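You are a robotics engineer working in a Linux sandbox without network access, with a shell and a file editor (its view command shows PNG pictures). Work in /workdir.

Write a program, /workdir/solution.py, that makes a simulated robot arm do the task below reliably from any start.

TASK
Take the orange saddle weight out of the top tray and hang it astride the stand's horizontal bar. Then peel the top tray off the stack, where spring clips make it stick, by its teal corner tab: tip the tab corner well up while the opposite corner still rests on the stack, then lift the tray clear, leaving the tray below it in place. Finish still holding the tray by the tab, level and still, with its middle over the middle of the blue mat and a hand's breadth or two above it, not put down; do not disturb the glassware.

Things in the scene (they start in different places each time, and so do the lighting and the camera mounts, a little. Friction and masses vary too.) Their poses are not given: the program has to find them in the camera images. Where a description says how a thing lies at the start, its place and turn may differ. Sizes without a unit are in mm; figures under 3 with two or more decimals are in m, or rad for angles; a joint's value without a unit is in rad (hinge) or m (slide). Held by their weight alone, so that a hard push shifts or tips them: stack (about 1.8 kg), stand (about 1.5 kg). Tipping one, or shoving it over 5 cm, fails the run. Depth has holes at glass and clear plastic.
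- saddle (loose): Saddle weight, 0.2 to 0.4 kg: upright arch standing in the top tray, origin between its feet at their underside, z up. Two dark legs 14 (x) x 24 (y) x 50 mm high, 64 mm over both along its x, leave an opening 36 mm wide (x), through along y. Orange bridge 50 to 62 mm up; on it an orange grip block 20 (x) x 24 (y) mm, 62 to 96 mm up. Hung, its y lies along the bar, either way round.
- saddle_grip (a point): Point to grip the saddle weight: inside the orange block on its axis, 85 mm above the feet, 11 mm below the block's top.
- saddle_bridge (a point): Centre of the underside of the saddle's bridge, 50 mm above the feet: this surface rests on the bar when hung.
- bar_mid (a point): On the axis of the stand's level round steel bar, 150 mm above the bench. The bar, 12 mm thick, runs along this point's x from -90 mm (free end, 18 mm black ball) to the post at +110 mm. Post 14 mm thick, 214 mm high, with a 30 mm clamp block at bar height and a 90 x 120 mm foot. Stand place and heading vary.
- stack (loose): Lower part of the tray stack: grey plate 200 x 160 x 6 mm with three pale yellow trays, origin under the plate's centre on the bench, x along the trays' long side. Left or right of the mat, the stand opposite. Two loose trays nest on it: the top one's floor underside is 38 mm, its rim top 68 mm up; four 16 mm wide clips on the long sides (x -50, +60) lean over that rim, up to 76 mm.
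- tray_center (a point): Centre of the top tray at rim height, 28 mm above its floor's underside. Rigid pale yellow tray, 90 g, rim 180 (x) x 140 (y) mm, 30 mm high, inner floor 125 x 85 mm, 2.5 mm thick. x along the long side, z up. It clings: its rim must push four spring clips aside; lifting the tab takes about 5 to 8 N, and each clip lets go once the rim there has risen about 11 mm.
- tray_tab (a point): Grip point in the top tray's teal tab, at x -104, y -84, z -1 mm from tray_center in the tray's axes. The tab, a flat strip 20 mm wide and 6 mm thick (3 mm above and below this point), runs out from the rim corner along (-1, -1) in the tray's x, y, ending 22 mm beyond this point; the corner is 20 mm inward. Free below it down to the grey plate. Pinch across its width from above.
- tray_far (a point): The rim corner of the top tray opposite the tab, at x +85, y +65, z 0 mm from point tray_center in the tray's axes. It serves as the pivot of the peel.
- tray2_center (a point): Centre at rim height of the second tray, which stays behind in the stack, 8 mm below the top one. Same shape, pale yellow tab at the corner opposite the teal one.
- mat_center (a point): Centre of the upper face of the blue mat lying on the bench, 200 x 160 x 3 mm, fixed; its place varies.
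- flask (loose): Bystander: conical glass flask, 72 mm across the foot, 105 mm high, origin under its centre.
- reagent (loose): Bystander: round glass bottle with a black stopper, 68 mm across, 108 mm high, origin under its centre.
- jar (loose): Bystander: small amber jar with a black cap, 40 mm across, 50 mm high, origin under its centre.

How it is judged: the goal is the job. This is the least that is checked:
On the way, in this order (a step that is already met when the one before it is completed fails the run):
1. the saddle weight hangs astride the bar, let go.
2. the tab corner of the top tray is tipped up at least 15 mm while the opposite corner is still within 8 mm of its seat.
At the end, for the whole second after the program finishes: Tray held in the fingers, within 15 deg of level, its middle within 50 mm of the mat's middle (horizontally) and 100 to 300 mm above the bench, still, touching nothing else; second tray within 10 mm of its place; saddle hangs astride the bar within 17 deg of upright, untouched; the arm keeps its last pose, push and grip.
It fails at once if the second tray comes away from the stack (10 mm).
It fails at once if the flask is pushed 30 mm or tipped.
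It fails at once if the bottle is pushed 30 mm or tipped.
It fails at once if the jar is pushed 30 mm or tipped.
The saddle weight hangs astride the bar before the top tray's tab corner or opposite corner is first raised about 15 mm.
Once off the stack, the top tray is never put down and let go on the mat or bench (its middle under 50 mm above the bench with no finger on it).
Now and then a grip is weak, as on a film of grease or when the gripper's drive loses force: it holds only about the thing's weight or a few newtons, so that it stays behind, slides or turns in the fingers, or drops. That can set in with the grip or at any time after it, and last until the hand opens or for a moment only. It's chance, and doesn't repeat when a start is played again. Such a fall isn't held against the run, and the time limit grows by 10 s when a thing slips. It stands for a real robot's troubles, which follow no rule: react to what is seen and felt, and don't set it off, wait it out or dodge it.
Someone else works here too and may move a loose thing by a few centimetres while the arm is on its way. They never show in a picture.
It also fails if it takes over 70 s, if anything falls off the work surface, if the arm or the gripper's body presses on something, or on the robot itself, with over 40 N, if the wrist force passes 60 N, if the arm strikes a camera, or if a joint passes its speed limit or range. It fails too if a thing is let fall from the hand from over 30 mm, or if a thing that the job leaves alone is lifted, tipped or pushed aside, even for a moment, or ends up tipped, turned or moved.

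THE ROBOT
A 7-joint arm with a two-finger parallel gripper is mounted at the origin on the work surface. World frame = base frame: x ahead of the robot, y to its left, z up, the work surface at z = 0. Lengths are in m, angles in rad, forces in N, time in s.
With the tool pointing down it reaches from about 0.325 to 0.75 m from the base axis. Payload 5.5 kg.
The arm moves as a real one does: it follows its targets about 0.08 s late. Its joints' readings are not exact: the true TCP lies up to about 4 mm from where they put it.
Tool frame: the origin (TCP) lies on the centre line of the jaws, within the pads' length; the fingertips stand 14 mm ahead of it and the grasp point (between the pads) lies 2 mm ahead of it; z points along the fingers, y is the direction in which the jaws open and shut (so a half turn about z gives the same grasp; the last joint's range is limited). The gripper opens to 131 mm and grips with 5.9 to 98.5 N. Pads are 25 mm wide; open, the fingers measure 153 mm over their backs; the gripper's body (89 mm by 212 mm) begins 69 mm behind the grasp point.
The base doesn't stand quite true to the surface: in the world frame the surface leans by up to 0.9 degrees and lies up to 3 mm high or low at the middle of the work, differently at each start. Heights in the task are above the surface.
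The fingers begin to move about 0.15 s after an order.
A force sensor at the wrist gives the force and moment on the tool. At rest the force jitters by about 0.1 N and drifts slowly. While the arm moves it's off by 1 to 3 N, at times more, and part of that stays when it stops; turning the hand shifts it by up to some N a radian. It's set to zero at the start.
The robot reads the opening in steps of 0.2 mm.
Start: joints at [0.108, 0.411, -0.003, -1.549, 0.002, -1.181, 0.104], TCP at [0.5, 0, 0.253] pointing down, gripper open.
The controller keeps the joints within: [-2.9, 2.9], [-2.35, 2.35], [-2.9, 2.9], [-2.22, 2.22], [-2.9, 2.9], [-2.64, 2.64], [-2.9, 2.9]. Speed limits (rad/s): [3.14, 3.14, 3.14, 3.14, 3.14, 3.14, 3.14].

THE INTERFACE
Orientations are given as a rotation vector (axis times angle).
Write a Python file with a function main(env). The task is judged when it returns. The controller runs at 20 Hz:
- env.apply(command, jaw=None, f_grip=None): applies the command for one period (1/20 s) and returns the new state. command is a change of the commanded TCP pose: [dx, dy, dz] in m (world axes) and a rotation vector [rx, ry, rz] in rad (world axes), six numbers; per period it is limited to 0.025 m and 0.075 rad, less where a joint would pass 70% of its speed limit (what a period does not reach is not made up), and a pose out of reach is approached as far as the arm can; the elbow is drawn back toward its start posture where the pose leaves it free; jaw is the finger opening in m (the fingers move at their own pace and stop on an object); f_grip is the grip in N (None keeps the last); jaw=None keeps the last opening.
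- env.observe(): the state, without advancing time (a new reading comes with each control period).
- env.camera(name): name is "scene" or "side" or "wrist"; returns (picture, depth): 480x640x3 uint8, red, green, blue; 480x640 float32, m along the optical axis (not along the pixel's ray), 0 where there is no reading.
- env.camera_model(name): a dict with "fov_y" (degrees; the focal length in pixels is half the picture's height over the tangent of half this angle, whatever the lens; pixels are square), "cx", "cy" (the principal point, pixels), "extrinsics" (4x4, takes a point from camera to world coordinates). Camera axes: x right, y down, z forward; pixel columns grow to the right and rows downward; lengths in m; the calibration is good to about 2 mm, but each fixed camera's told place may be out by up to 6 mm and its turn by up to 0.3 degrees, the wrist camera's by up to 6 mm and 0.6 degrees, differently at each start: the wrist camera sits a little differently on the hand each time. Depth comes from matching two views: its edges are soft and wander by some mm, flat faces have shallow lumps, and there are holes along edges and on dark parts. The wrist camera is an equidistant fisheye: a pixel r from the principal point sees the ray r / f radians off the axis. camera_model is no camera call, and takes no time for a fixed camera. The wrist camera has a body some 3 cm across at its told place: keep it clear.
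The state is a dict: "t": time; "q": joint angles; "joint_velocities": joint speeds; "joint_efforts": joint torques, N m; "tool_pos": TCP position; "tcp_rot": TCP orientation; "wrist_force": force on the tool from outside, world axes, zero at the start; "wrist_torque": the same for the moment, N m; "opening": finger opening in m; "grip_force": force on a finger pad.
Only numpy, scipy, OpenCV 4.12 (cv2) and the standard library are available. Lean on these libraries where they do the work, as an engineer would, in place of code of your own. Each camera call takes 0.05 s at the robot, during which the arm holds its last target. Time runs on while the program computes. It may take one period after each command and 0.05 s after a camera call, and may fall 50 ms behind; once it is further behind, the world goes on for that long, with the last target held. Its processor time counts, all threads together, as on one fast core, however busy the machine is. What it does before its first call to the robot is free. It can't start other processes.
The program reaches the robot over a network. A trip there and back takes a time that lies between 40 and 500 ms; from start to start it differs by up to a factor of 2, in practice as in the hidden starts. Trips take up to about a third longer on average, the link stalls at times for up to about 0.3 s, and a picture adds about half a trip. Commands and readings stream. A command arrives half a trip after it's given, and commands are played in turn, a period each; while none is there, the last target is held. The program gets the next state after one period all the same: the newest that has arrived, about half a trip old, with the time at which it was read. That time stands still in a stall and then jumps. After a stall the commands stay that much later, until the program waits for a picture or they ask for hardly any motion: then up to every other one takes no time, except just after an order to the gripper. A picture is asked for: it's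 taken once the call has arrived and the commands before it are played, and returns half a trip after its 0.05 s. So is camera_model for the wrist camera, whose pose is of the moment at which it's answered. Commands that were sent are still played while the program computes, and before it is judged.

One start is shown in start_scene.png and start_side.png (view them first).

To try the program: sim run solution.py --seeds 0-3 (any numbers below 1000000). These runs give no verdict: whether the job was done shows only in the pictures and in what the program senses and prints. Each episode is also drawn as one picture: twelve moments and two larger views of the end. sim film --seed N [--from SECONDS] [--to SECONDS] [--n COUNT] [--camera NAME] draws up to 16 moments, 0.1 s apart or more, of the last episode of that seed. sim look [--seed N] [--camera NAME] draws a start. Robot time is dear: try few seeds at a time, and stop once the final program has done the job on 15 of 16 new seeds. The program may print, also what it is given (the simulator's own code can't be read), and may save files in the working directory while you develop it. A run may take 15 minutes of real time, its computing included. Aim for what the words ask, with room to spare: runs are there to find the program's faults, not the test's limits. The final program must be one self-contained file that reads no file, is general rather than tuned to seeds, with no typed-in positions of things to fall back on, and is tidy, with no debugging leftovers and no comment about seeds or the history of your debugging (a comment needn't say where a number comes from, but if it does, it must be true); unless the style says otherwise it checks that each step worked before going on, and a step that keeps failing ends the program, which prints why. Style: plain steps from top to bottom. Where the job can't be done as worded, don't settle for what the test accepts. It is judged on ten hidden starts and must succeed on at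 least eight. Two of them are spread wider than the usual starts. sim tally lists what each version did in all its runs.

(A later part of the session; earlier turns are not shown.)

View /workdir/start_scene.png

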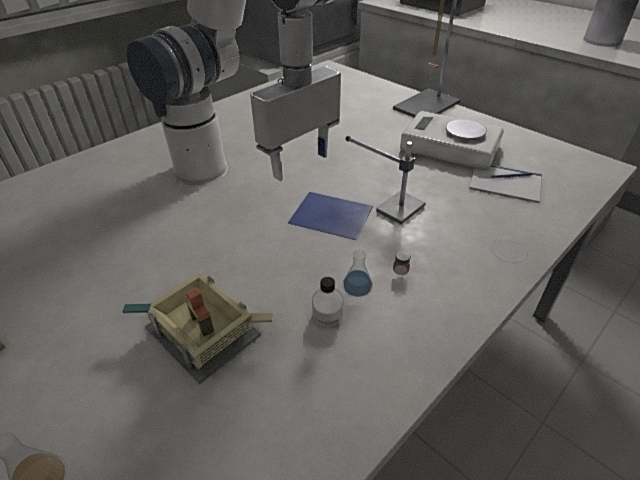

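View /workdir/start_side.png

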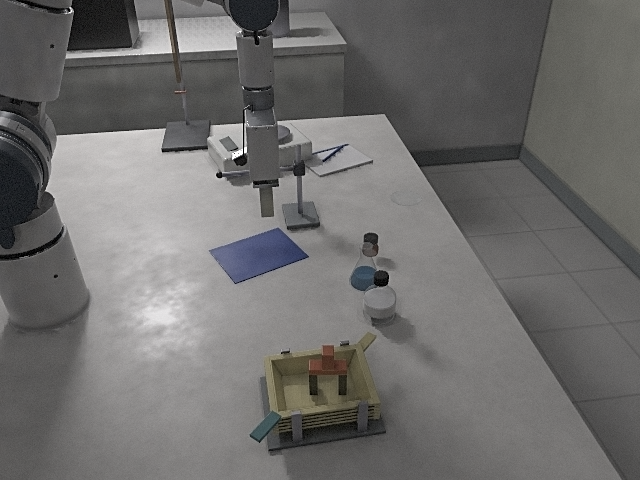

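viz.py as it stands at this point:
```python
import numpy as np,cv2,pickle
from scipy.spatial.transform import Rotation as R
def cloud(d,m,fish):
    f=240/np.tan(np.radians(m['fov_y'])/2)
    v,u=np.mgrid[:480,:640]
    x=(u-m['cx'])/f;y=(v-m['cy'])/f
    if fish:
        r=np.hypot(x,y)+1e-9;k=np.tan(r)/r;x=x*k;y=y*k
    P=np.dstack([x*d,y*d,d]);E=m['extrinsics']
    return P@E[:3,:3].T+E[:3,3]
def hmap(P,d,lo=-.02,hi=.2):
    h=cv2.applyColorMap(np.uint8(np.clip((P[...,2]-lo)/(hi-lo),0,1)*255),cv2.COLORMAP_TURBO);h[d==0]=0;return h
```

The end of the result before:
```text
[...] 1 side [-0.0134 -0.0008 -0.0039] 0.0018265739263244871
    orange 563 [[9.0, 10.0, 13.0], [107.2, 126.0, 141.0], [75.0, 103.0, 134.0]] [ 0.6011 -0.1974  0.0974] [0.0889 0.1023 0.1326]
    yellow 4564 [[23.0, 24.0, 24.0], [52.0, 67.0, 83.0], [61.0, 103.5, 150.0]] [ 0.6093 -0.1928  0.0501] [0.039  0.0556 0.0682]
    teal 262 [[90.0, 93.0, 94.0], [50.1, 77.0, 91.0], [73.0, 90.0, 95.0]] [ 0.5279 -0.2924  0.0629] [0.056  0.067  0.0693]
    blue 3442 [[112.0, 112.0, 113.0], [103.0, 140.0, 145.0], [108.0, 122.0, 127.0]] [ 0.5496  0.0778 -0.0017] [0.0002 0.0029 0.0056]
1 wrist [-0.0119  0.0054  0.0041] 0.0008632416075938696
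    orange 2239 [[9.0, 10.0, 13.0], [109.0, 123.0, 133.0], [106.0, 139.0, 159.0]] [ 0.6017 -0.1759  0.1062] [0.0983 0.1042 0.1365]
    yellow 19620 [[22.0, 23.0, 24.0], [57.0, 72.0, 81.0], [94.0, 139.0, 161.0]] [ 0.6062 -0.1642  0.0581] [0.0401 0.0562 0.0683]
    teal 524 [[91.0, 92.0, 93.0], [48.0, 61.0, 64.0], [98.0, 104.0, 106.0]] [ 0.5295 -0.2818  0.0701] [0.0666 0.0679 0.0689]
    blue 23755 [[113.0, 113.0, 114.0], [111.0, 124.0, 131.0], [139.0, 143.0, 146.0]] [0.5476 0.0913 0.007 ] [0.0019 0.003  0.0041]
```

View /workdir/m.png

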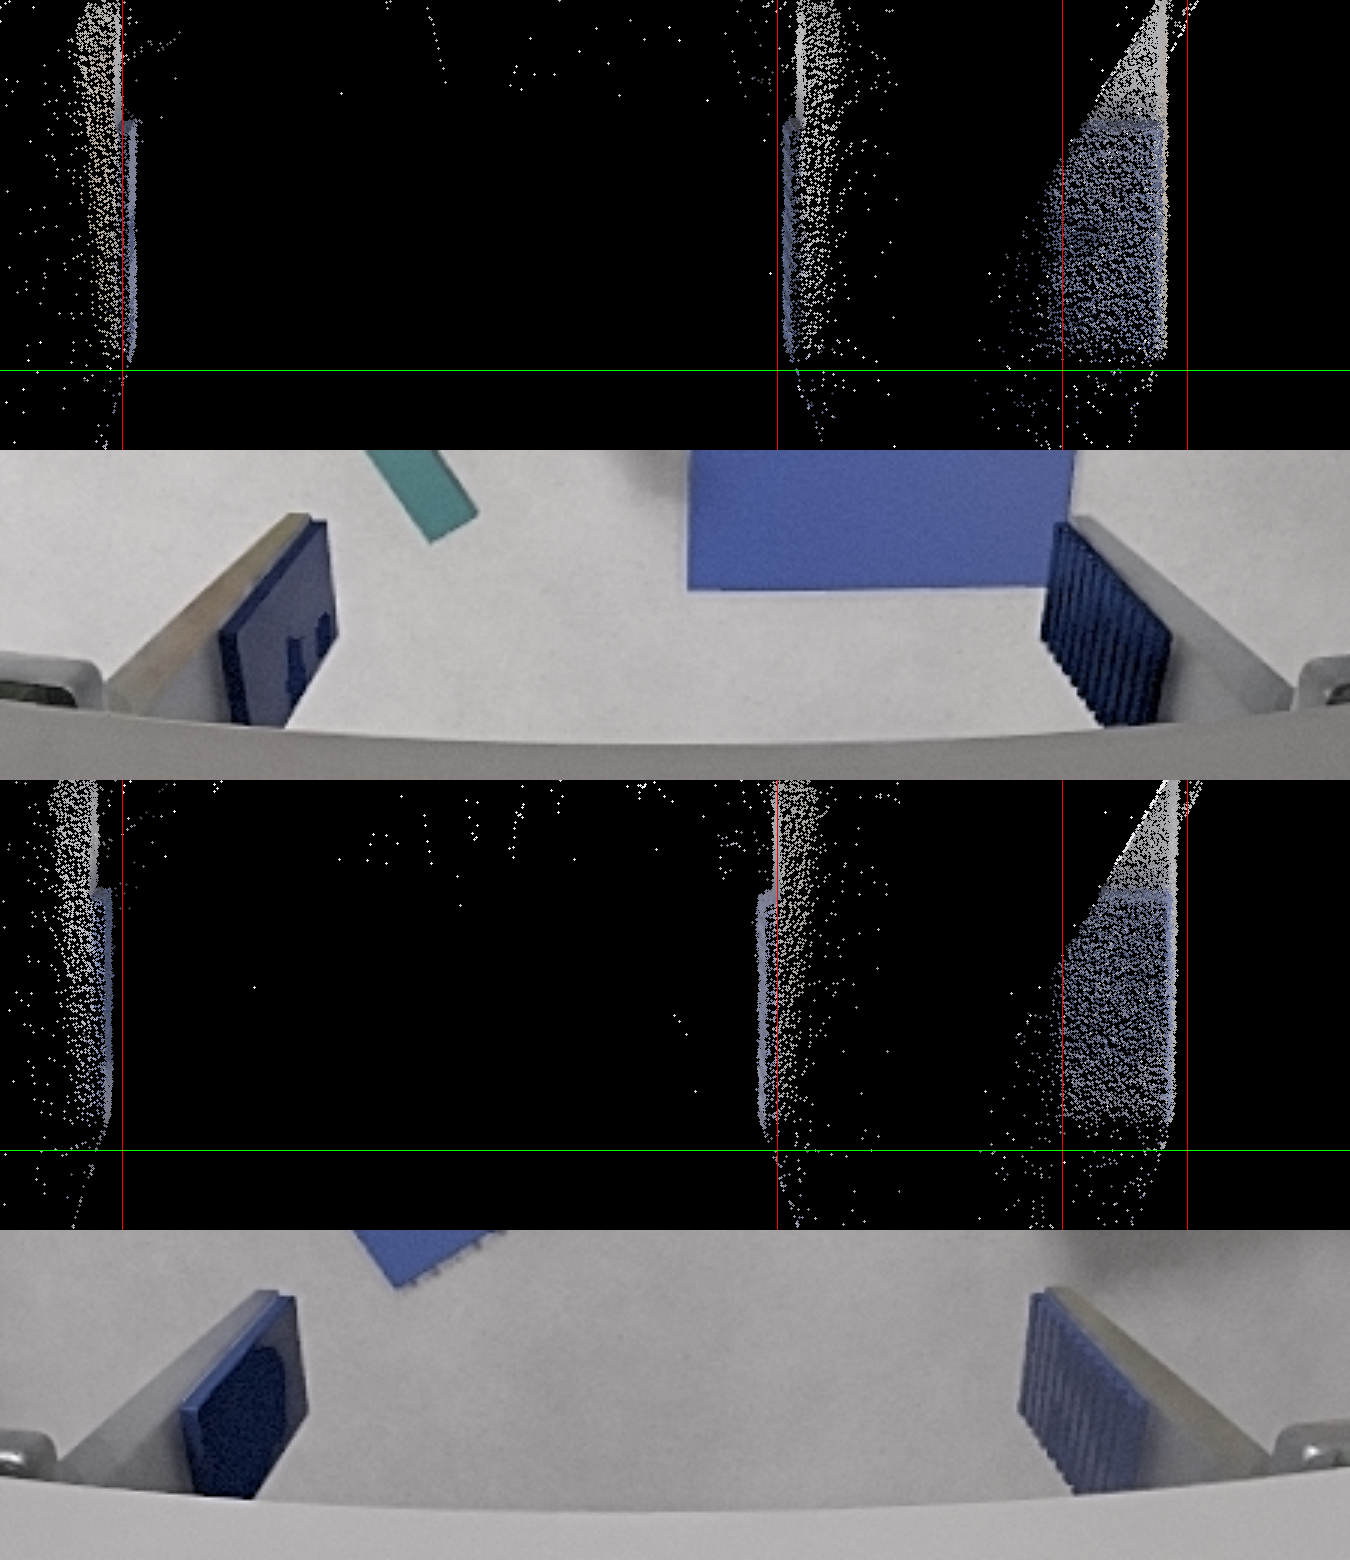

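```bash
cd /workdir; cat > a.py <<'E'
from viz import *
o=pickle.load(open(f'd/g0.pkl','rb'))
im,d,m=o['wrist'];P=cloud(d,m,True);c=[0.0052,0.0094,0.0004]
h=P[...,2]-(c[0]*(P[...,0]-.5)+c[1]*P[...,1]+c[2])
hsv=cv2.cvtColor(cv2.GaussianBlur(im,(3,3),0),cv2.COLOR_RGB2HSV)
y=(hsv[...,0]>17)&(hsv[...,0]<35)&(hsv[...,1]>40)&(d>0)
(cx,cy),(w,l),a=cv2.minAreaRect(np.float32(P[y&(h>.066)&(h<.071)][:,:2]*1000));print(cx,cy,w,l,a)
if w<l:a-=90
a=np.radians(a);M=np.array([[np.cos(a),-np.sin(a)],[np.sin(a),np.cos(a)]])
Q=np.dstack([(P[...,:2]*1000-[cx,cy])@M,h*1000])
img=np.zeros((1500,1200,3),np.uint8)
k=(d>0)&(abs(Q[...,0])<130)&(abs(Q[...,1])<110)&(h<.15)
for q,c in zip(Q[k],im[k]):
    c=[int(x) for x in c[::-1]]
    cv2.circle(img,(int(600+q[0]*4),int(450-q[1]*4)),1,c,-1)
    if 25<q[1]<35: cv2.circle(img,(int(600+q[0]*5),int(1350-q[2]*5)),1,c,-1)
    if -40<q[0]<-30: cv2.circle(img,(int(600+q[1]*5),int(1600-q[2]*5)),1,c,-1)
for x in range(-100,101,10): cv2.line(img,(600+x*5,950),(600+x*5,1500),(0,0,90 if x%50 else 255))
for z in (40.5,68):
  for b in(1350,1600): cv2.line(img,(0,int(b-z*5)),(1200,int(b-z*5)),(0,90,0))
cv2.circle(img,(600-104*4,450+84*4),4,(0,0,255),-1)
cv2.imwrite('m.png',img)
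E
python3 a.py
```

View /workdir/m.png

```text
576.10546875 142.06593322753906 144.0306854248047 180.01109313964844 76.47130584716797
```

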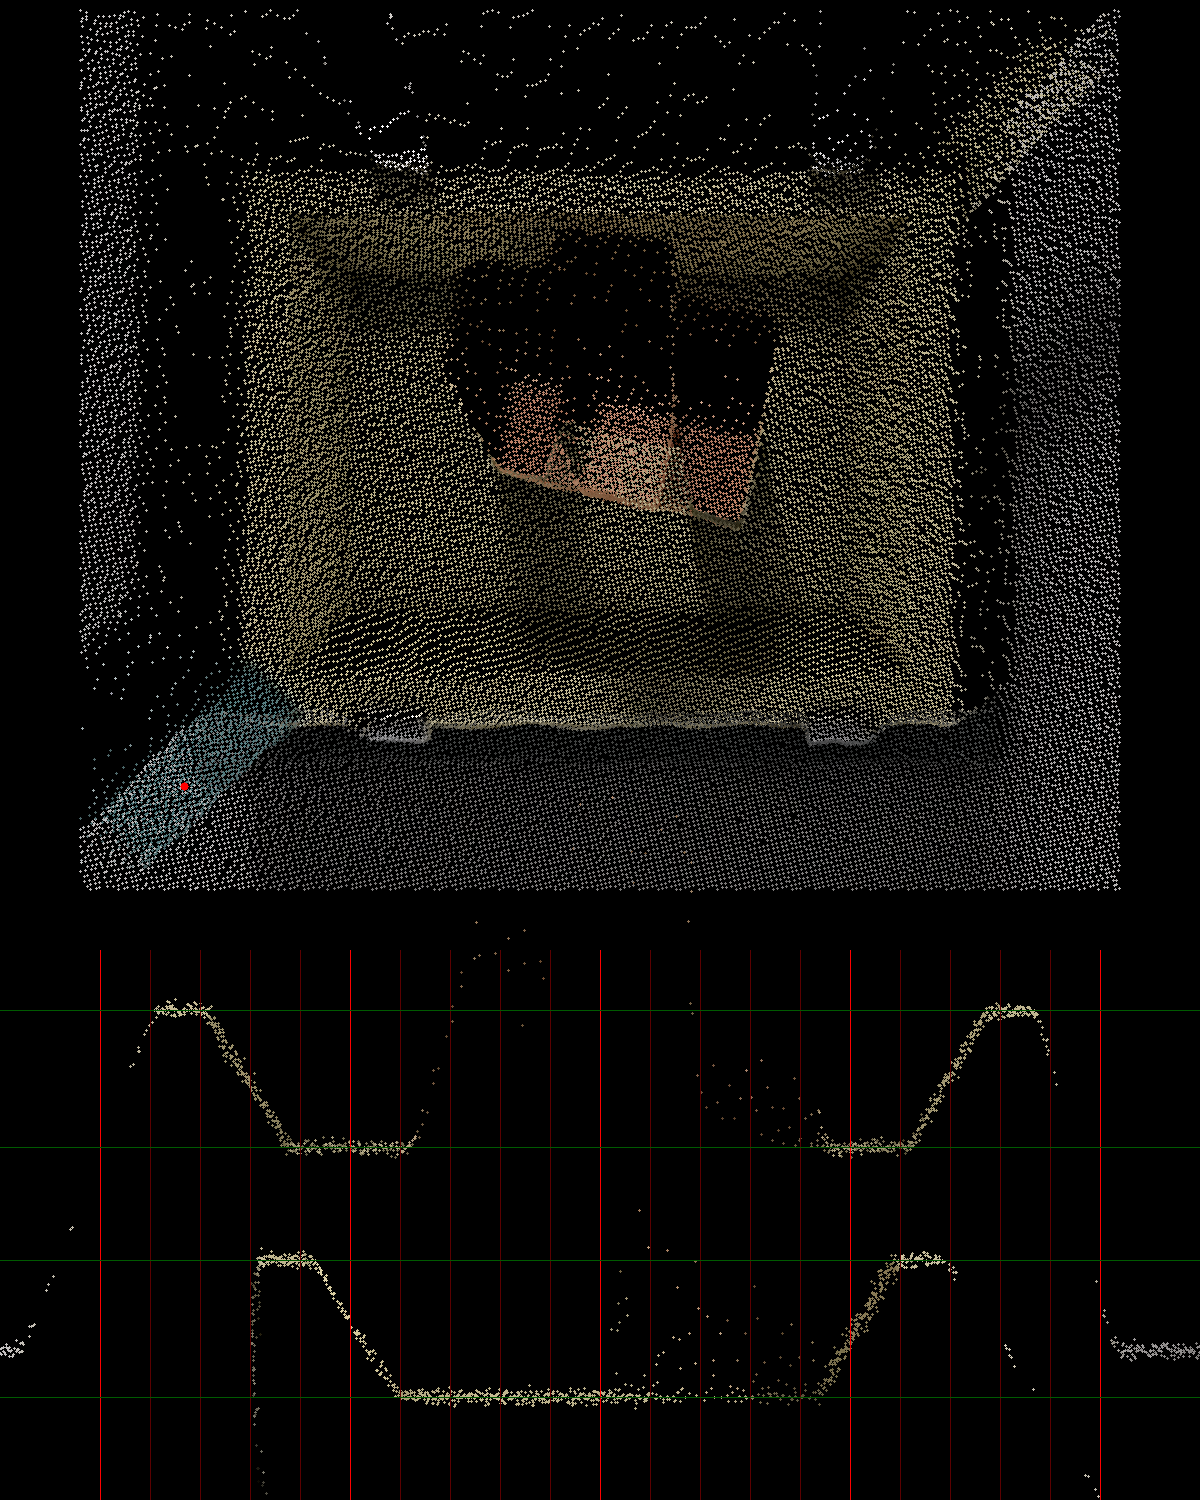

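```bash
cd /workdir; cat > solution.py <<'E'
"""Hang the saddle weight on the stand's bar, then peel the top tray off the stack and hold it over the mat.

Poses are 4x4 matrices in the world frame; lengths are in m, angles in rad.
"""
import cv2
import numpy as np
from scipy.optimize import least_squares
from scipy.spatial.transform import Rotation

PERIOD = 0.05
UP = np.array([0.0, 0.0, 1.0])

# Gripper, in the tool frame.
TIP = 0.014
PAD_HALF_WIDTH = 0.0125
PAD_TOP = -0.034

# Saddle, in its own frame.
SADDLE_GRIP = np.array([0.0, 0.0, 0.085])
SADDLE_BRIDGE = np.array([0.0, 0.0, 0.050])

# Stand.
BAR_HEIGHT = 0.150
BAR_RADIUS = 0.006
BAR_MID_TO_POST = 0.110

# Tray, from its centre.
TRAY_TAB = np.array([-0.104, -0.084, -0.001])
TRAY_FAR = np.array([0.085, 0.065, 0.0])
TRAY_SEAT_HEIGHT = 0.066

# OpenCV hue range and least saturation, after white balance on the bench.
COLOURS = {"orange": (3, 16, 80), "yellow": (19, 36, 35), "teal": (76, 102, 35), "blue": (104, 126, 45)}


class Failure(Exception):
    """A step that cannot be made to work; the message says why."""


# ---------------------------------------------------------------- geometry

def pose(position=(0, 0, 0), rotvec=(0, 0, 0)):
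    T = np.eye(4)
    T[:3, :3] = Rotation.from_rotvec(rotvec).as_matrix()
    T[:3, 3] = position
    return T


def to_world(T, points):
    return points @ T[:3, :3].T + T[:3, 3]


def to_local(T, points):
    return (points - T[:3, 3]) @ T[:3, :3]


def shifted(T, offset):
    return pose(offset) @ T


def turned(T, pivot, rotvec):
    return pose(pivot, rotvec) @ pose(-np.asarray(pivot)) @ T


def heading(vector):
    return np.arctan2(vector[1], vector[0])


def wrap(angle):
    return (angle + np.pi) % (2 * np.pi) - np.pi


def unit(vector):
    return vector / np.linalg.norm(vector)


def tilt(T):
    return np.arccos(np.clip(T[2, 2], -1, 1))


def pointing_down(position, yaw):
    return pose(position, yaw * UP) @ pose(rotvec=(np.pi, 0, 0))


def difference(A, B):
    """The world-frame shift and turn that take pose A to pose B."""
    return np.r_[B[:3, 3] - A[:3, 3], Rotation.from_matrix(B[:3, :3] @ A[:3, :3].T).as_rotvec()]


def thin(points, count):
    return points[np.linspace(0, len(points) - 1, min(count, len(points))).astype(int)]


def clusters(points, cell):
    """Split points into groups that hang together when seen from above, largest first."""
    if len(points) == 0:
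        return []
    ij = ((points[:, :2] - points[:, :2].min(0)) / cell).astype(int)
    grid = np.zeros(ij.max(0) + 1, np.uint8)
    grid[ij[:, 0], ij[:, 1]] = 1
    count, labels = cv2.connectedComponents(grid)
    label = labels[ij[:, 0], ij[:, 1]]
    return sorted((points[label == k] for k in range(1, count)), key=len, reverse=True)


def long_axis(points):
    return np.r_[np.linalg.eigh(np.cov(points[:, :2].T))[1][:, 1], 0.0]


# ---------------------------------------------------------------- shapes

def box_distance(points, centre, half):
    q = np.abs(points - centre) - half
    return np.linalg.norm(np.maximum(q, 0), axis=1) + np.minimum(q.max(1), 0)


def saddle_distance(points):
    """Signed distance to the saddle's orange part: the bridge and the grip block."""
    return np.minimum(box_distance(points, (0, 0, 0.056), (0.032, 0.012, 0.006)),
                      box_distance(points, (0, 0, 0.073), (0.010, 0.012, 0.023)))


TAB_FRAME = pose(TRAY_TAB, np.pi / 4 * UP)     # x runs along the tab toward the tray


def tray_distance(points):
    """Signed distance to the tray as seen from above: floor, sloping walls, rim and tab."""
    out = np.maximum(np.abs(points[:, 0]) - 0.0625, np.abs(points[:, 1]) - 0.0425)
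    floor = points[:, 2] + 0.0255
    wall = 0.503 * floor - 0.864 * out
    dish = np.maximum.reduce([np.minimum(floor, wall), points[:, 2] - 0.002, out - 0.0275])
    return np.minimum(dish, box_distance(to_local(TAB_FRAME, points), (0.002, 0, 0), (0.024, 0.010, 0.003)))


def fit_shape(distance, points, guess, scale=0.001, steps=15):
    """Refine a pose so that the points lie on the shape; also return the share of them that do."""
    centre = points.mean(0)

    def moved(x):
        return shifted(turned(guess, centre, 20 * x[3:]), x[:3])

    fit = least_squares(lambda x: np.r_[distance(to_local(moved(x - 0.01), points)), 0.02 * (x - 0.01)],
                        np.full(6, 0.01), loss="soft_l1", f_scale=scale, max_nfev=steps, ftol=1e-4)
    return moved(fit.x - 0.01), np.mean(np.abs(fit.fun[:-6]) < 2 * scale)


# ---------------------------------------------------------------- seeing

def pixel_rays(model, fisheye):
    f = 240 / np.tan(np.radians(model["fov_y"]) / 2)
    row, column = np.mgrid[:480, :640]
    x, y = (column - model["cx"]) / f, (row - model["cy"]) / f
    if fisheye:
        angle = np.hypot(x, y) + 1e-9
        x, y = x * np.tan(angle) / angle, y * np.tan(angle) / angle
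    return np.dstack([x, y, np.ones_like(x)]).astype(np.float32)


def fit_bench(points):
    """The bench plane z = a x + b y + c, as (a, b, c)."""
    x, y, z = points.T
    near = thin(points[(np.abs(z) < 0.02) & (x > 0.25) & (x < 0.8) & (np.abs(y) < 0.45)], 3000)
    A = np.c_[near[:, :2], np.ones(len(near))]
    return least_squares(lambda c: A @ c - near[:, 2], np.zeros(3), lambda c: A, loss="cauchy", f_scale=0.0015).x


class View:
    """One picture as coloured world points with their heights above the bench."""

    def __init__(self, picture, depth, rays, camera, bench=None):
        kernel = np.ones((3, 3), np.uint8)
        spread = cv2.dilate(depth, kernel) - cv2.erode(np.where(depth > 0, depth, np.float32(9)), kernel)
        keep = np.flatnonzero((depth > 0) & (spread < 0.03 * depth))      # drops the smear along edges
        local = rays.reshape(-1, 3).take(keep, 0) * depth.take(keep)[:, None]
        self.points = to_world(camera.astype(np.float32), local)
        self.bench = fit_bench(self.points[::7]) if bench is None else bench
        self.height = self.points @ np.float32([-self.bench[0], -self.bench[1], 1]) - np.float32(self.bench[2])
        white = np.median(picture.reshape(-1, 3)[keep[np.abs(self.height) < 0.01][::20]], axis=0)
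        balanced = cv2.transform(cv2.blur(picture, (3, 3)), np.diag(white.mean() / white))
        self.hsv = cv2.cvtColor(balanced, cv2.COLOR_RGB2HSV).reshape(-1, 3).take(keep, 0)

    def select(self, colour=None, low=-0.01, high=0.5):
        """Points over the work area with this colour and height."""
        keep = (self.height > low) & (self.height < high)
        if colour:
            first, last, saturation = COLOURS[colour]
            hue, sat, value = self.hsv.T
            keep &= (hue >= first) & (hue <= last) & (sat >= saturation) & (value > 30)
        points = self.points[keep].astype(float)
        reach = np.hypot(points[:, 0], points[:, 1])
        return points[(reach > 0.2) & (reach < 0.95) & (points[:, 0] > 0.1) & (np.abs(points[:, 1]) < 0.65)]


def gather(views, *selection):
    return np.vstack([view.select(*selection) for view in views])


def near(points, centre, radius):
    return points[np.linalg.norm(points[:, :2] - centre[:2], axis=1) < radius]


def mount_correction(view, tool, opening):
    """The error in the wrist camera's told mount, from where it sees the open fingers' pads."""
    points = to_local(tool, view.points[view.height > 0.15])
    points = points[(np.abs(points[:, 0]) < 0.025) & (points[:, 2] > -0.05) & (points[:, 2] < 0.02)]
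    corners = []
    for side in (1, -1):
        finger = points[np.abs(side * points[:, 1] - opening / 2) < 0.02]
        middle = finger[(finger[:, 2] > -0.024) & (finger[:, 2] < 0.002)]
        if len(middle) < 100:
            raise Failure("the wrist camera does not see the fingers")
        front = np.median(middle[middle[:, 0] > np.percentile(middle[:, 0], 90) - 0.0015, 0])
        face = np.median(middle[(middle[:, 0] < front - 0.003) & (middle[:, 0] > front - 0.018), 1])
        pad = finger[np.abs(finger[:, 1] - face) < 0.0012]
        pad = pad[(pad[:, 0] < front - 0.002) & (pad[:, 0] > front - 0.012)]
        corners.append((front, face, np.percentile(pad[:, 2], 1)))
    left, right = np.array(corners)
    print("pads", left.round(4), right.round(4))
    twist = np.arctan2(left[0] - right[0], left[1] - right[1])
    return pose((PAD_HALF_WIDTH, 0, PAD_TOP), twist * UP) @ pose(-(left + right) / 2)


def find_mat(views):
    groups = clusters(gather(views, "blue", -0.005, 0.012), 0.006)
    if not groups or len(groups[0]) < 500:
        raise Failure("the mat is not to be seen")
    (x, y), _, _ = cv2.minAreaRect(groups[0][:, :2].astype(np.float32))
    return np.array([x, y, np.median(groups[0][:, 2])])


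def find_bar(views):
    """Rough pose of the bar's middle, x toward the post."""
    for group in clusters(gather(views, None, 0.142, 0.162), 0.012):
        if len(group) < 30:
            break
        centre, axis = group.mean(0), long_axis(group)
        along = (group - centre) @ axis
        if not 0.12 < np.ptp(along) < 0.28 or np.median(np.abs((group - centre) @ np.cross(UP, axis))) > 0.012:
            continue
        upper = gather(views, None, 0.170, 0.215)
        post = max((near(upper, centre + end * axis, 0.035) for end in (along.min(), along.max())), key=len)
        if len(post) < 10:
            continue
        post_along = (np.median(post, axis=0) - centre) @ axis
        axis = axis * np.sign(post_along)
        return pose(centre + (abs(post_along) - BAR_MID_TO_POST) * axis - 0.004 * UP, heading(axis) * UP)
    raise Failure("the stand's bar is not to be seen")


def refine_bar(view, bar, saddle=None):
    """Pose of the bar's middle from a wrist view, or None; the saddle's own points are left out."""
    points = near(view.select(None, BAR_HEIGHT - 0.008, BAR_HEIGHT + 0.014), bar[:3, 3], 0.17)
    upper = near(view.select(None, 0.195, 0.225), to_world(bar, np.array([BAR_MID_TO_POST, 0, 0])), 0.06)
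    if saddle is not None:
        points = points[box_distance(to_local(saddle, points), (0, 0, 0.06), (0.05, 0.016, 0.07)) > 0.004]
    if len(upper) < 30 or len(points) < 100:
        return None
    post = np.median(upper, axis=0)
    from_post = np.linalg.norm((points - post)[:, :2], axis=1)
    points = thin(points[(from_post > 0.03) & (from_post < 0.185) & ((points - post) @ bar[:3, 0] < 0)], 1500)
    if len(points) < 100:
        return None
    centre = np.median(points, axis=0)
    guess = pose(centre - 0.004 * UP, heading(post - centre) * UP)
    slope = view.bench[:2] @ guess[:2, 0]

    def moved(x):
        return guess @ pose((0, x[0], x[1]), x[2] * UP) @ pose(rotvec=(0, -slope, 0))

    fit = least_squares(lambda x: np.linalg.norm(to_local(moved(x), points)[:, 1:], axis=1) - BAR_RADIUS,
                        np.zeros(3), loss="soft_l1", f_scale=0.0007, x_scale=(1, 1, 20), max_nfev=20)
    if np.median(np.abs(fit.fun)) > 0.002:
        return None
    found = moved(fit.x)
    return found @ pose((to_local(found, post)[0] - BAR_MID_TO_POST, 0, 0))


def find_saddle(view, place, radius=0.10, guess=None):
    """Pose of the saddle near a place, or None."""
    groups = clusters(near(view.select("orange", 0.004), place, radius), 0.012)
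    if not groups or len(groups[0]) < 150:
        return None
    points = groups[0]
    if guess is None:
        top = np.percentile(points[:, 2], 95)
        guess = pose(np.r_[np.median(points[points[:, 2] > top - 0.005, :2], axis=0), top - 0.096],
                     heading(long_axis(points)) * UP)
    found, share = fit_shape(saddle_distance, thin(points, 800), guess)
    print("  saddle", len(points), found[:3, 3].round(4), Rotation.from_matrix(found[:3, :3]).as_euler("ZYX", True).round(1), round(share, 2))
    return found if share > 0.7 else None


def find_tray(view, place, radius=0.2, guess=None):
    """Pose of the tray with the teal tab, or None."""
    tabs = clusters(near(view.select("teal", 0.01), place, radius), 0.008)
    if not tabs or len(tabs[0]) < 30:
        return None
    tab = tabs[0]
    middle = tab.mean(0)
    body = near(view.select("yellow"), middle, 0.25)
    if len(body) < 300:
        return None
    if guess is None:
        axis = long_axis(tab)
        axis *= np.sign(axis @ (body.mean(0) - middle))
        guess = pose(middle - 0.003 * UP, heading(axis) * UP) @ np.linalg.inv(TAB_FRAME)
    found, share = fit_shape(tray_distance, np.vstack([thin(tab, 150), thin(body, 900)]), guess)
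    print("  tray", len(tab), len(body), found[:3, 3].round(4), Rotation.from_matrix(found[:3, :3]).as_euler("ZYX", True).round(2), round(share, 2),
          to_local(found @ TAB_FRAME, tab).mean(0).round(4))
    return found if share > 0.6 else None


# ---------------------------------------------------------------- moving

class Robot:
    """Smooth streamed moves, and pictures taken at rest."""

    def __init__(self, env):
        self.env = env
        self.state = env.observe()
        self.target = self.measured()
        model = env.camera_model("wrist")
        self.rays = pixel_rays(model, fisheye=True)
        self.mount = np.linalg.inv(self.target) @ model["extrinsics"]
        picture, depth = env.camera("wrist")
        view = View(picture, depth, self.rays, self.target @ self.mount)
        self.mount = mount_correction(view, self.target, self.state["opening"]) @ self.mount
        self.first_view = View(picture, depth, self.rays, self.target @ self.mount)
        self.bench = self.first_view.bench

    def measured(self):
        return pose(self.state["tool_pos"], self.state["tcp_rot"])

    def bench_z(self, place):
        return self.bench @ (place[0], place[1], 1)

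    def wait(self, seconds):
        for _ in range(round(seconds / PERIOD)):
            self.state = self.env.apply(np.zeros(6))

    def settle(self):
        """Wait until all commands have been played and a reading from after them is in."""
        self.wait(0.2)
        self.env.camera_model("wrist")
        self.state = self.env.observe()

    def jaws(self, opening, force=None):
        self.state = self.env.apply(np.zeros(6), jaw=opening, f_grip=force)

    def follow(self, path, seconds):
        """Run along path(0..1), starting and stopping gently."""
        count = max(2, int(np.ceil(seconds / PERIOD)))
        for s in (1 - np.cos(np.pi * np.arange(1, count + 1) / count)) / 2:
            goal = path(s)
            self.state = self.env.apply(difference(self.target, goal))
            self.target = goal

    def move(self, goal, speed=0.25):
        start, step = self.target, difference(self.target, goal)
        length = np.linalg.norm(step[:3])
        seconds = max(length / speed, np.linalg.norm(step[3:]) / 0.9, 2.2 * np.sqrt(length))
        self.follow(lambda s: shifted(turned(start, start[:3, 3], s * step[3:]), s * step[:3]), seconds)

    def look(self):
        """A wrist view at rest; later moves count from the pose read with it."""
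        self.wait(0.25)
        picture, depth = self.env.camera("wrist")
        self.state = self.env.observe()
        print("look t=%.2f" % self.state["t"], "err", (1000 * difference(self.target, self.measured())).round(1), "F", self.state["wrist_force"].round(1), "op", round(self.state["opening"], 4))
        self.target = self.measured()
        return View(picture, depth, self.rays, self.target @ self.mount, self.bench)

    def survey(self):
        """Views from the two fixed cameras."""
        views = []
        for name in ("scene", "side"):
            model = self.env.camera_model(name)
            views.append(View(*self.env.camera(name), pixel_rays(model, fisheye=False), model["extrinsics"]))
        return views


# ---------------------------------------------------------------- the job

def main(env):
    robot = Robot(env)
    views = robot.survey()
    mat = find_mat(views + [robot.first_view])
    bar = find_bar(views)
    orange = clusters(gather(views, "orange", 0.08, 0.142), 0.012)[0]
    print("mat", mat, "bar", bar[:3, 3], heading(bar[:3, 0]), "orange", orange.mean(0))
    bar_yaw = heading(bar[:3, 0])
    yaw = heading(long_axis(orange)) + np.pi / 2
    if abs(wrap(yaw - bar_yaw)) > np.pi / 2:
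        yaw += np.pi
    robot.jaws(0.07, 40)
    place = orange.mean(0)
    robot.move(pointing_down(np.r_[place[:2], 0.22], yaw))
    for lift in (0.04, 0.0):
        saddle = find_saddle(robot.look(), place)
        y = heading(saddle[:3, 1])
        y += np.pi * (abs(wrap(y - yaw)) > np.pi / 2)
        grasp = pointing_down(to_world(saddle, SADDLE_GRIP), y)
        robot.move(shifted(grasp, lift * UP))
    saddle = find_saddle(robot.look(), place)
    robot.jaws(0.0, 50)
    robot.wait(0.9)
    saddle = find_saddle(robot.look(), place, guess=saddle)
    held = np.linalg.inv(robot.target) @ saddle
    robot.move(shifted(robot.target, 0.05 * UP))
    saddle = find_saddle(robot.look(), place, guess=robot.target @ held)
    robot.move(shifted(robot.target, 0.09 * UP))
    robot.move(pointing_down(bar[:3, 3] + 0.115 * UP, bar_yaw))
    for lift in (0.07, 0.012, 0.002):
        view = robot.look()
        saddle = find_saddle(view, robot.target[:3, 3], guess=robot.target @ held)
        held = np.linalg.inv(robot.target) @ saddle
        bar = refine_bar(view, bar, saddle)
        print("held", to_world(held, SADDLE_BRIDGE).round(4), "bar", bar[:3, 3].round(4), heading(bar[:3, 0]))
        goal = pointing_down((0, 0, 0), heading(bar[:3, 0]))
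        goal[:3, 3] = bar[:3, 3] + (BAR_RADIUS + lift) * UP - to_world(goal @ held, SADDLE_BRIDGE)
        robot.move(goal)
    robot.settle()
    f0 = robot.state["wrist_force"]
    for k in range(8):
        robot.move(shifted(robot.target, -0.0007 * UP))
        robot.settle()
        print(k, robot.state["wrist_force"] - f0, robot.state["tool_pos"])
        if (robot.state["wrist_force"] - f0)[2] > 1.5:
            break
    robot.jaws(0.06)
    robot.wait(0.8)
    saddle = find_saddle(robot.look(), bar[:3, 3], guess=saddle)
    robot.move(shifted(robot.target, 0.06 * UP))
    view = robot.look()
    saddle = find_saddle(view, bar[:3, 3], guess=saddle)
    bar = refine_bar(view, bar, saddle)
    print("hung", to_local(bar, to_world(saddle, SADDLE_BRIDGE)))
    teal = clusters(gather(views, "teal", 0.05, 0.08), 0.012)[0].mean(0)
    body = near(gather(views, "yellow", 0.03, 0.08), teal, 0.25).mean(0)
    robot.move(pointing_down(np.r_[teal[:2], 0.25], heading(body - teal) + 0.12))
    for lift in (0.04, 0.0):
        tray = find_tray(robot.look(), teal)
        grasp = pointing_down(to_world(tray, TRAY_TAB), heading((tray @ TAB_FRAME)[:3, 0]))
        robot.move(shifted(grasp, lift * UP))
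    tray = find_tray(robot.look(), teal, guess=tray)
    robot.jaws(0.0, 80)
    robot.wait(0.9)
    tray = find_tray(robot.look(), teal, guess=tray)
    held = np.linalg.inv(robot.target) @ tray
    start, far = robot.target, to_world(tray, TRAY_FAR)
    axis = unit(np.cross(to_world(tray, TRAY_TAB) - far, UP))
    robot.follow(lambda s: turned(start, far, s * np.radians(11) * axis), 2.5)
    tray = find_tray(robot.look(), teal, guess=robot.target @ held)
    print("far", to_world(tray, TRAY_FAR) - far)
    robot.move(shifted(robot.target, 0.05 * UP), 0.03)
    tray = find_tray(robot.look(), teal, guess=robot.target @ held)
    held = np.linalg.inv(robot.target) @ tray
    yaw = heading(tray[:3, 0])
    robot.move(pose(np.r_[tray[:2, 3], 0.18], yaw * UP) @ np.linalg.inv(held))
    robot.move(pose(mat + 0.18 * UP, yaw * UP) @ np.linalg.inv(held), 0.15)
    tray = find_tray(robot.look(), mat, guess=robot.target @ held)
E
cat > wrap.py <<'E'

import pickle as _pk, os as _os, traceback as _tb
_main = main
class _Rec:
    def __init__(s, env): s.e=env; s.log=[]; s.pics=[]
    def apply(s, c, jaw=None, f_grip=None):
        st=s.e.apply(c, jaw=jaw, f_grip=f_grip); s.log.append((np.array(c),jaw,f_grip,st)); return st
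    def observe(s): return s.e.observe()
    def camera(s,n):
        r=s.e.camera(n); s.pics.append((n,r[0],r[1],s.e.observe())); return r
    def camera_model(s,n):
        m=s.e.camera_model(n); s.models=getattr(s,'models',{}); s.models.setdefault(n,m); return m
def main(env):
    r=_Rec(env)
    try: _main(r)
    except Exception: print(_tb.format_exc())
    k=len([f for f in _os.listdir('/workdir/d') if f.startswith('r')])
    print('saved',k)
    _pk.dump(dict(log=r.log,pics=r.pics,models=r.models),open(f'/workdir/d/r{k}.pkl','wb'))
E
cat > a.py <<'E'
from solution import *
import pickle,time
for k in (0,1):
  o=pickle.load(open(f'd/g{k}.pkl','rb'))
  class E:
    def observe(s):return o['s']
    def camera(s,n):return o[n][:2]
    def camera_model(s,n):return o[n][2]
  t=time.process_time();r=Robot(E());print(time.process_time()-t);v=r.survey();print(time.process_time()-t)
  print(find_mat(v+[r.first_view]),find_bar(v));print(time.process_time()-t)
  orange = clusters(gather(v, "orange", 0.08, 0.142), 0.012)[0].mean(0)
  find_saddle(r.first_view,orange);print(time.process_time()-t)
  find_tray(r.first_view,orange);print(time.process_time()-t)
E
OMP_NUM_THREADS=1 python3 a.py
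```

```text
pads [ 0.0068  0.0674 -0.0358] [ 0.0074 -0.0635 -0.0357]
0.057686121000000035
0.08981989600000007
[ 0.48482031 -0.08320569  0.00053914] [[ 0.96815817  0.25033929  0.          0.60604291]
 [-0.25033929  0.96815817  0.         -0.3332078 ]
 [ 0.          0.          1.          0.1435519 ]
 [ 0.          0.          0.          1.        ]]
0.10270312999999998
  saddle 1836 [0.5879 0.1424 0.0409] [154.3   0.4  -0.3] 1.0
0.118080996
  tray 868 19308 [0.5807 0.1456 0.0666] [-13.36  -0.2    0.65] 0.96 [ 0.0065 -0.0005  0.0029]
0.13141717100000005
pads [ 0.0092  0.0624 -0.037 ] [ 0.0092 -0.0682 -0.0379]
0.03459799200000002
0.06700182399999999
[0.54962623 0.08989827 0.00320272] [[ 0.98796732  0.1546628   0.          0.61019805]
 [-0.1546628   0.98796732  0.          0.33736422]
 [ 0.          0.          1.          0.14136335]
 [ 0.          0.          0.          1.        ]]
0.07967403800000006
  saddle 1801 [ 0.6027 -0.1843  0.0389] [-143.9   -0.5   -1. ] 1.0
0.09295695300000006
  tray 463 17288 [ 0.6067 -0.1811  0.0646] [16.49  0.53  0.47] 0.93 [0.0072 0.0016 0.0028]
0.10612990899999997
```

```bash
cd /workdir; cat solution.py wrap.py > dev.py; sim run dev.py --seeds 1
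```

```text
seed 1: ran (30.68 s, 0.11 s of it while the program computed)
  peaks (forces smoothed over 0.04 s; joint_speed as a share of its limit): {'wrist_N': 5.37, 'joint_speed': 0.42}
  printed:
    pads [ 0.0092  0.0625 -0.0374] [ 0.0092 -0.0684 -0.0378]
    mat [0.54972935 0.09043391 0.00303546] bar [0.61110322 0.33812561 0.14118071] -0.13698657614629264 orange [ 0.60353186 -0.1962462   0.10448149]
    look t=2.20 err [ 4.2 -0.1  1.1 -5.7 -2.   0.3] F [-0.4 -0.1 -0.2] op 0.07
      saddle 2325 [ 0.602  -0.1882  0.0412] [-1.448e+02 -1.000e-01 -8.000e-01] 1.0
    look t=3.17 err [-1.  -0.8  1.1 -0.5 -0.4  0.2] F [-0.5 -0.1 -0.1] op 0.07
      saddle 3727 [ 0.601  -0.1871  0.0393] [-144.    -0.2   -0.9] 1.0
    look t=4.10 err [-0.7  0.3 -2.4  0.8  3.4  0. ] F [-0.6 -0.  -0.1] op 0.07
      saddle 5914 [ 0.6031 -0.1869  0.0398] [-143.8   -0.2   -0.4] 1.0
    look t=5.47 err [ 0.8 -0.1  2.5 -0.8 -3.7 -1.2] F [-0.8 -0.1 -2.9] op 0.0198
      saddle 4345 [ 0.6013 -0.1879  0.0404] [-143.9    0.2   -0.7] 1.0
    look t=6.40 err [ 0.4 -0.2  0.6 -0.4 -1.4 -0.2] F [-1.   0.  -3.5] op 0.0198
      saddle 4305 [ 0.6017 -0.1881  0.091 ] [-143.6    0.2   -0.8] 1.0
    look t=9.68 err [ 0.4 -0.1  0.5 -1.5 -2.   0.7] F [ 0.2 -0.4 -2.7] op 0.0198
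      saddle 4268 [0.611  0.3369 0.1726] [-97.8  -0.1  -0.7] 1.0
    held [0.0002 0.0011 0.0341] bar [0.607  0.3341 0.1495] 0.03051143247645284
    look t=10.32 err [-1.5  0.6 -3.3 -0.4  7.5  0.3] F [ 0.  -0.2 -3.3] op 0.0198
      saddle 4285 [0.6042 0.3351 0.1722] [-88.1   0.2  -1.2] 1.0
    held [0.0003 0.0008 0.0341] bar [0.6064 0.3376 0.15  ] -0.02809238986406118
    look t=11.28 err [-0.4 -0.9  2.1 -1.1 -3.  -1.6] F [-0.1 -0.2 -3.1] op 0.0198
      saddle 4349 [0.6058 0.3369 0.1201] [-91.5   0.2  -0.5] 1.0
    held [0.0004 0.0007 0.0341] bar [0.6057 0.3364 0.1485] -0.009596037996341936
    0 [-0.2802255  -0.2840961   0.04230531] [0.60570195 0.33721122 0.18966019]
    1 [-0.84046654 -0.23731008  2.6158217 ] [0.60640643 0.3375668  0.18956691]
    look t=13.96 err [ 1.4  0.8  0.2  2.2 -2.3  0.8] F [-0.1  0.   0.1] op 0.06
      saddle 5679 [0.6045 0.3348 0.1171] [-90.1  -0.3  -2.4] 0.72
    look t=14.93 err [-0.9  0.  -1.1 -1.3  2.5  0.3] F [-0.1  0.   0.1] op 0.06
      saddle 3054 [0.6059 0.3335 0.1178] [-89.8  -0.4  -1.4] 0.72
    hung [ 0.00052048 -0.00365957  0.01777479]
    look t=17.95 err [ 1.6  0.2  1.5  1.9 -1.9  2.3] F [ 0.4  0.9 -0.1] op 0.06
      tray 904 24980 [ 0.6048 -0.1812  0.0658] [16.09  0.6   0.21] 0.98 [ 0.0066 -0.0007  0.0029]
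    look t=19.22 err [-1.  -0.9 -0.3 -1.2  2.2 -1.8] F [0.5 0.3 0.5] op 0.06
      tray 2684 53034 [ 0.6046 -0.1832  0.0667] [16.04  0.62  0.16] 0.99 [ 0.0064 -0.0003  0.0029]
    look t=20.10 err [-1.2  1.1 -1.3  2.1  1.9 -0.4] F [0.3 0.4 0.2] op 0.06
      tray 3779 67578 [ 0.6052 -0.1826  0.0666] [16.34  0.56  0.2 ] 0.99 [0.0083 0.0005 0.0031]
    look t=21.48 err [ 1.5 -0.7  1.4 -1.2 -3.3 -0.6] F [ 0.4  0.6 -0.4] op 0.019
      tray 3733 66997 [ 0.605  -0.1825  0.0662] [16.16  0.79  0.05] 0.98 [0.0085 0.0005 0.0028]
    look t=24.42 err [-0.  -0.2  0.1 -0.3 -0.1 -0.5] F [ 1.  -1.3 -0.5] op 0.0193
      tray 3726 66918 [ 0.6068 -0.1813  0.0868] [15.29  9.26 -6.89] 0.98 [0.0084 0.0004 0.003 ]
    far [ 0.00102141 -0.00078728  0.000368  ]
    look t=26.55 err [-0.2  0.3 -0.4  0.8  0.8  0.8] F [ 0.3  0.5 -1.1] op 0.019
      tray 3765 66485 [ 0.6058 -0.1806  0.1359] [15.64  9.54 -6.88] 0.99 [0.0082 0.0005 0.003 ]
    look t=29.23 err [-0.8 -0.7  0.8 -0.2 -0.8 -3.3] F [ 0.3  0.5 -1. ] op 0.019
      tray 3738 76073 [0.5547 0.0522 0.1967] [  0.93  -3.77 -31.9 ] 0.23 [ 0.0401  0.0077 -0.0368]
    saved 0
seed 1 drawn, picture: /workdir/pics/film_3_1.png
1 run
```

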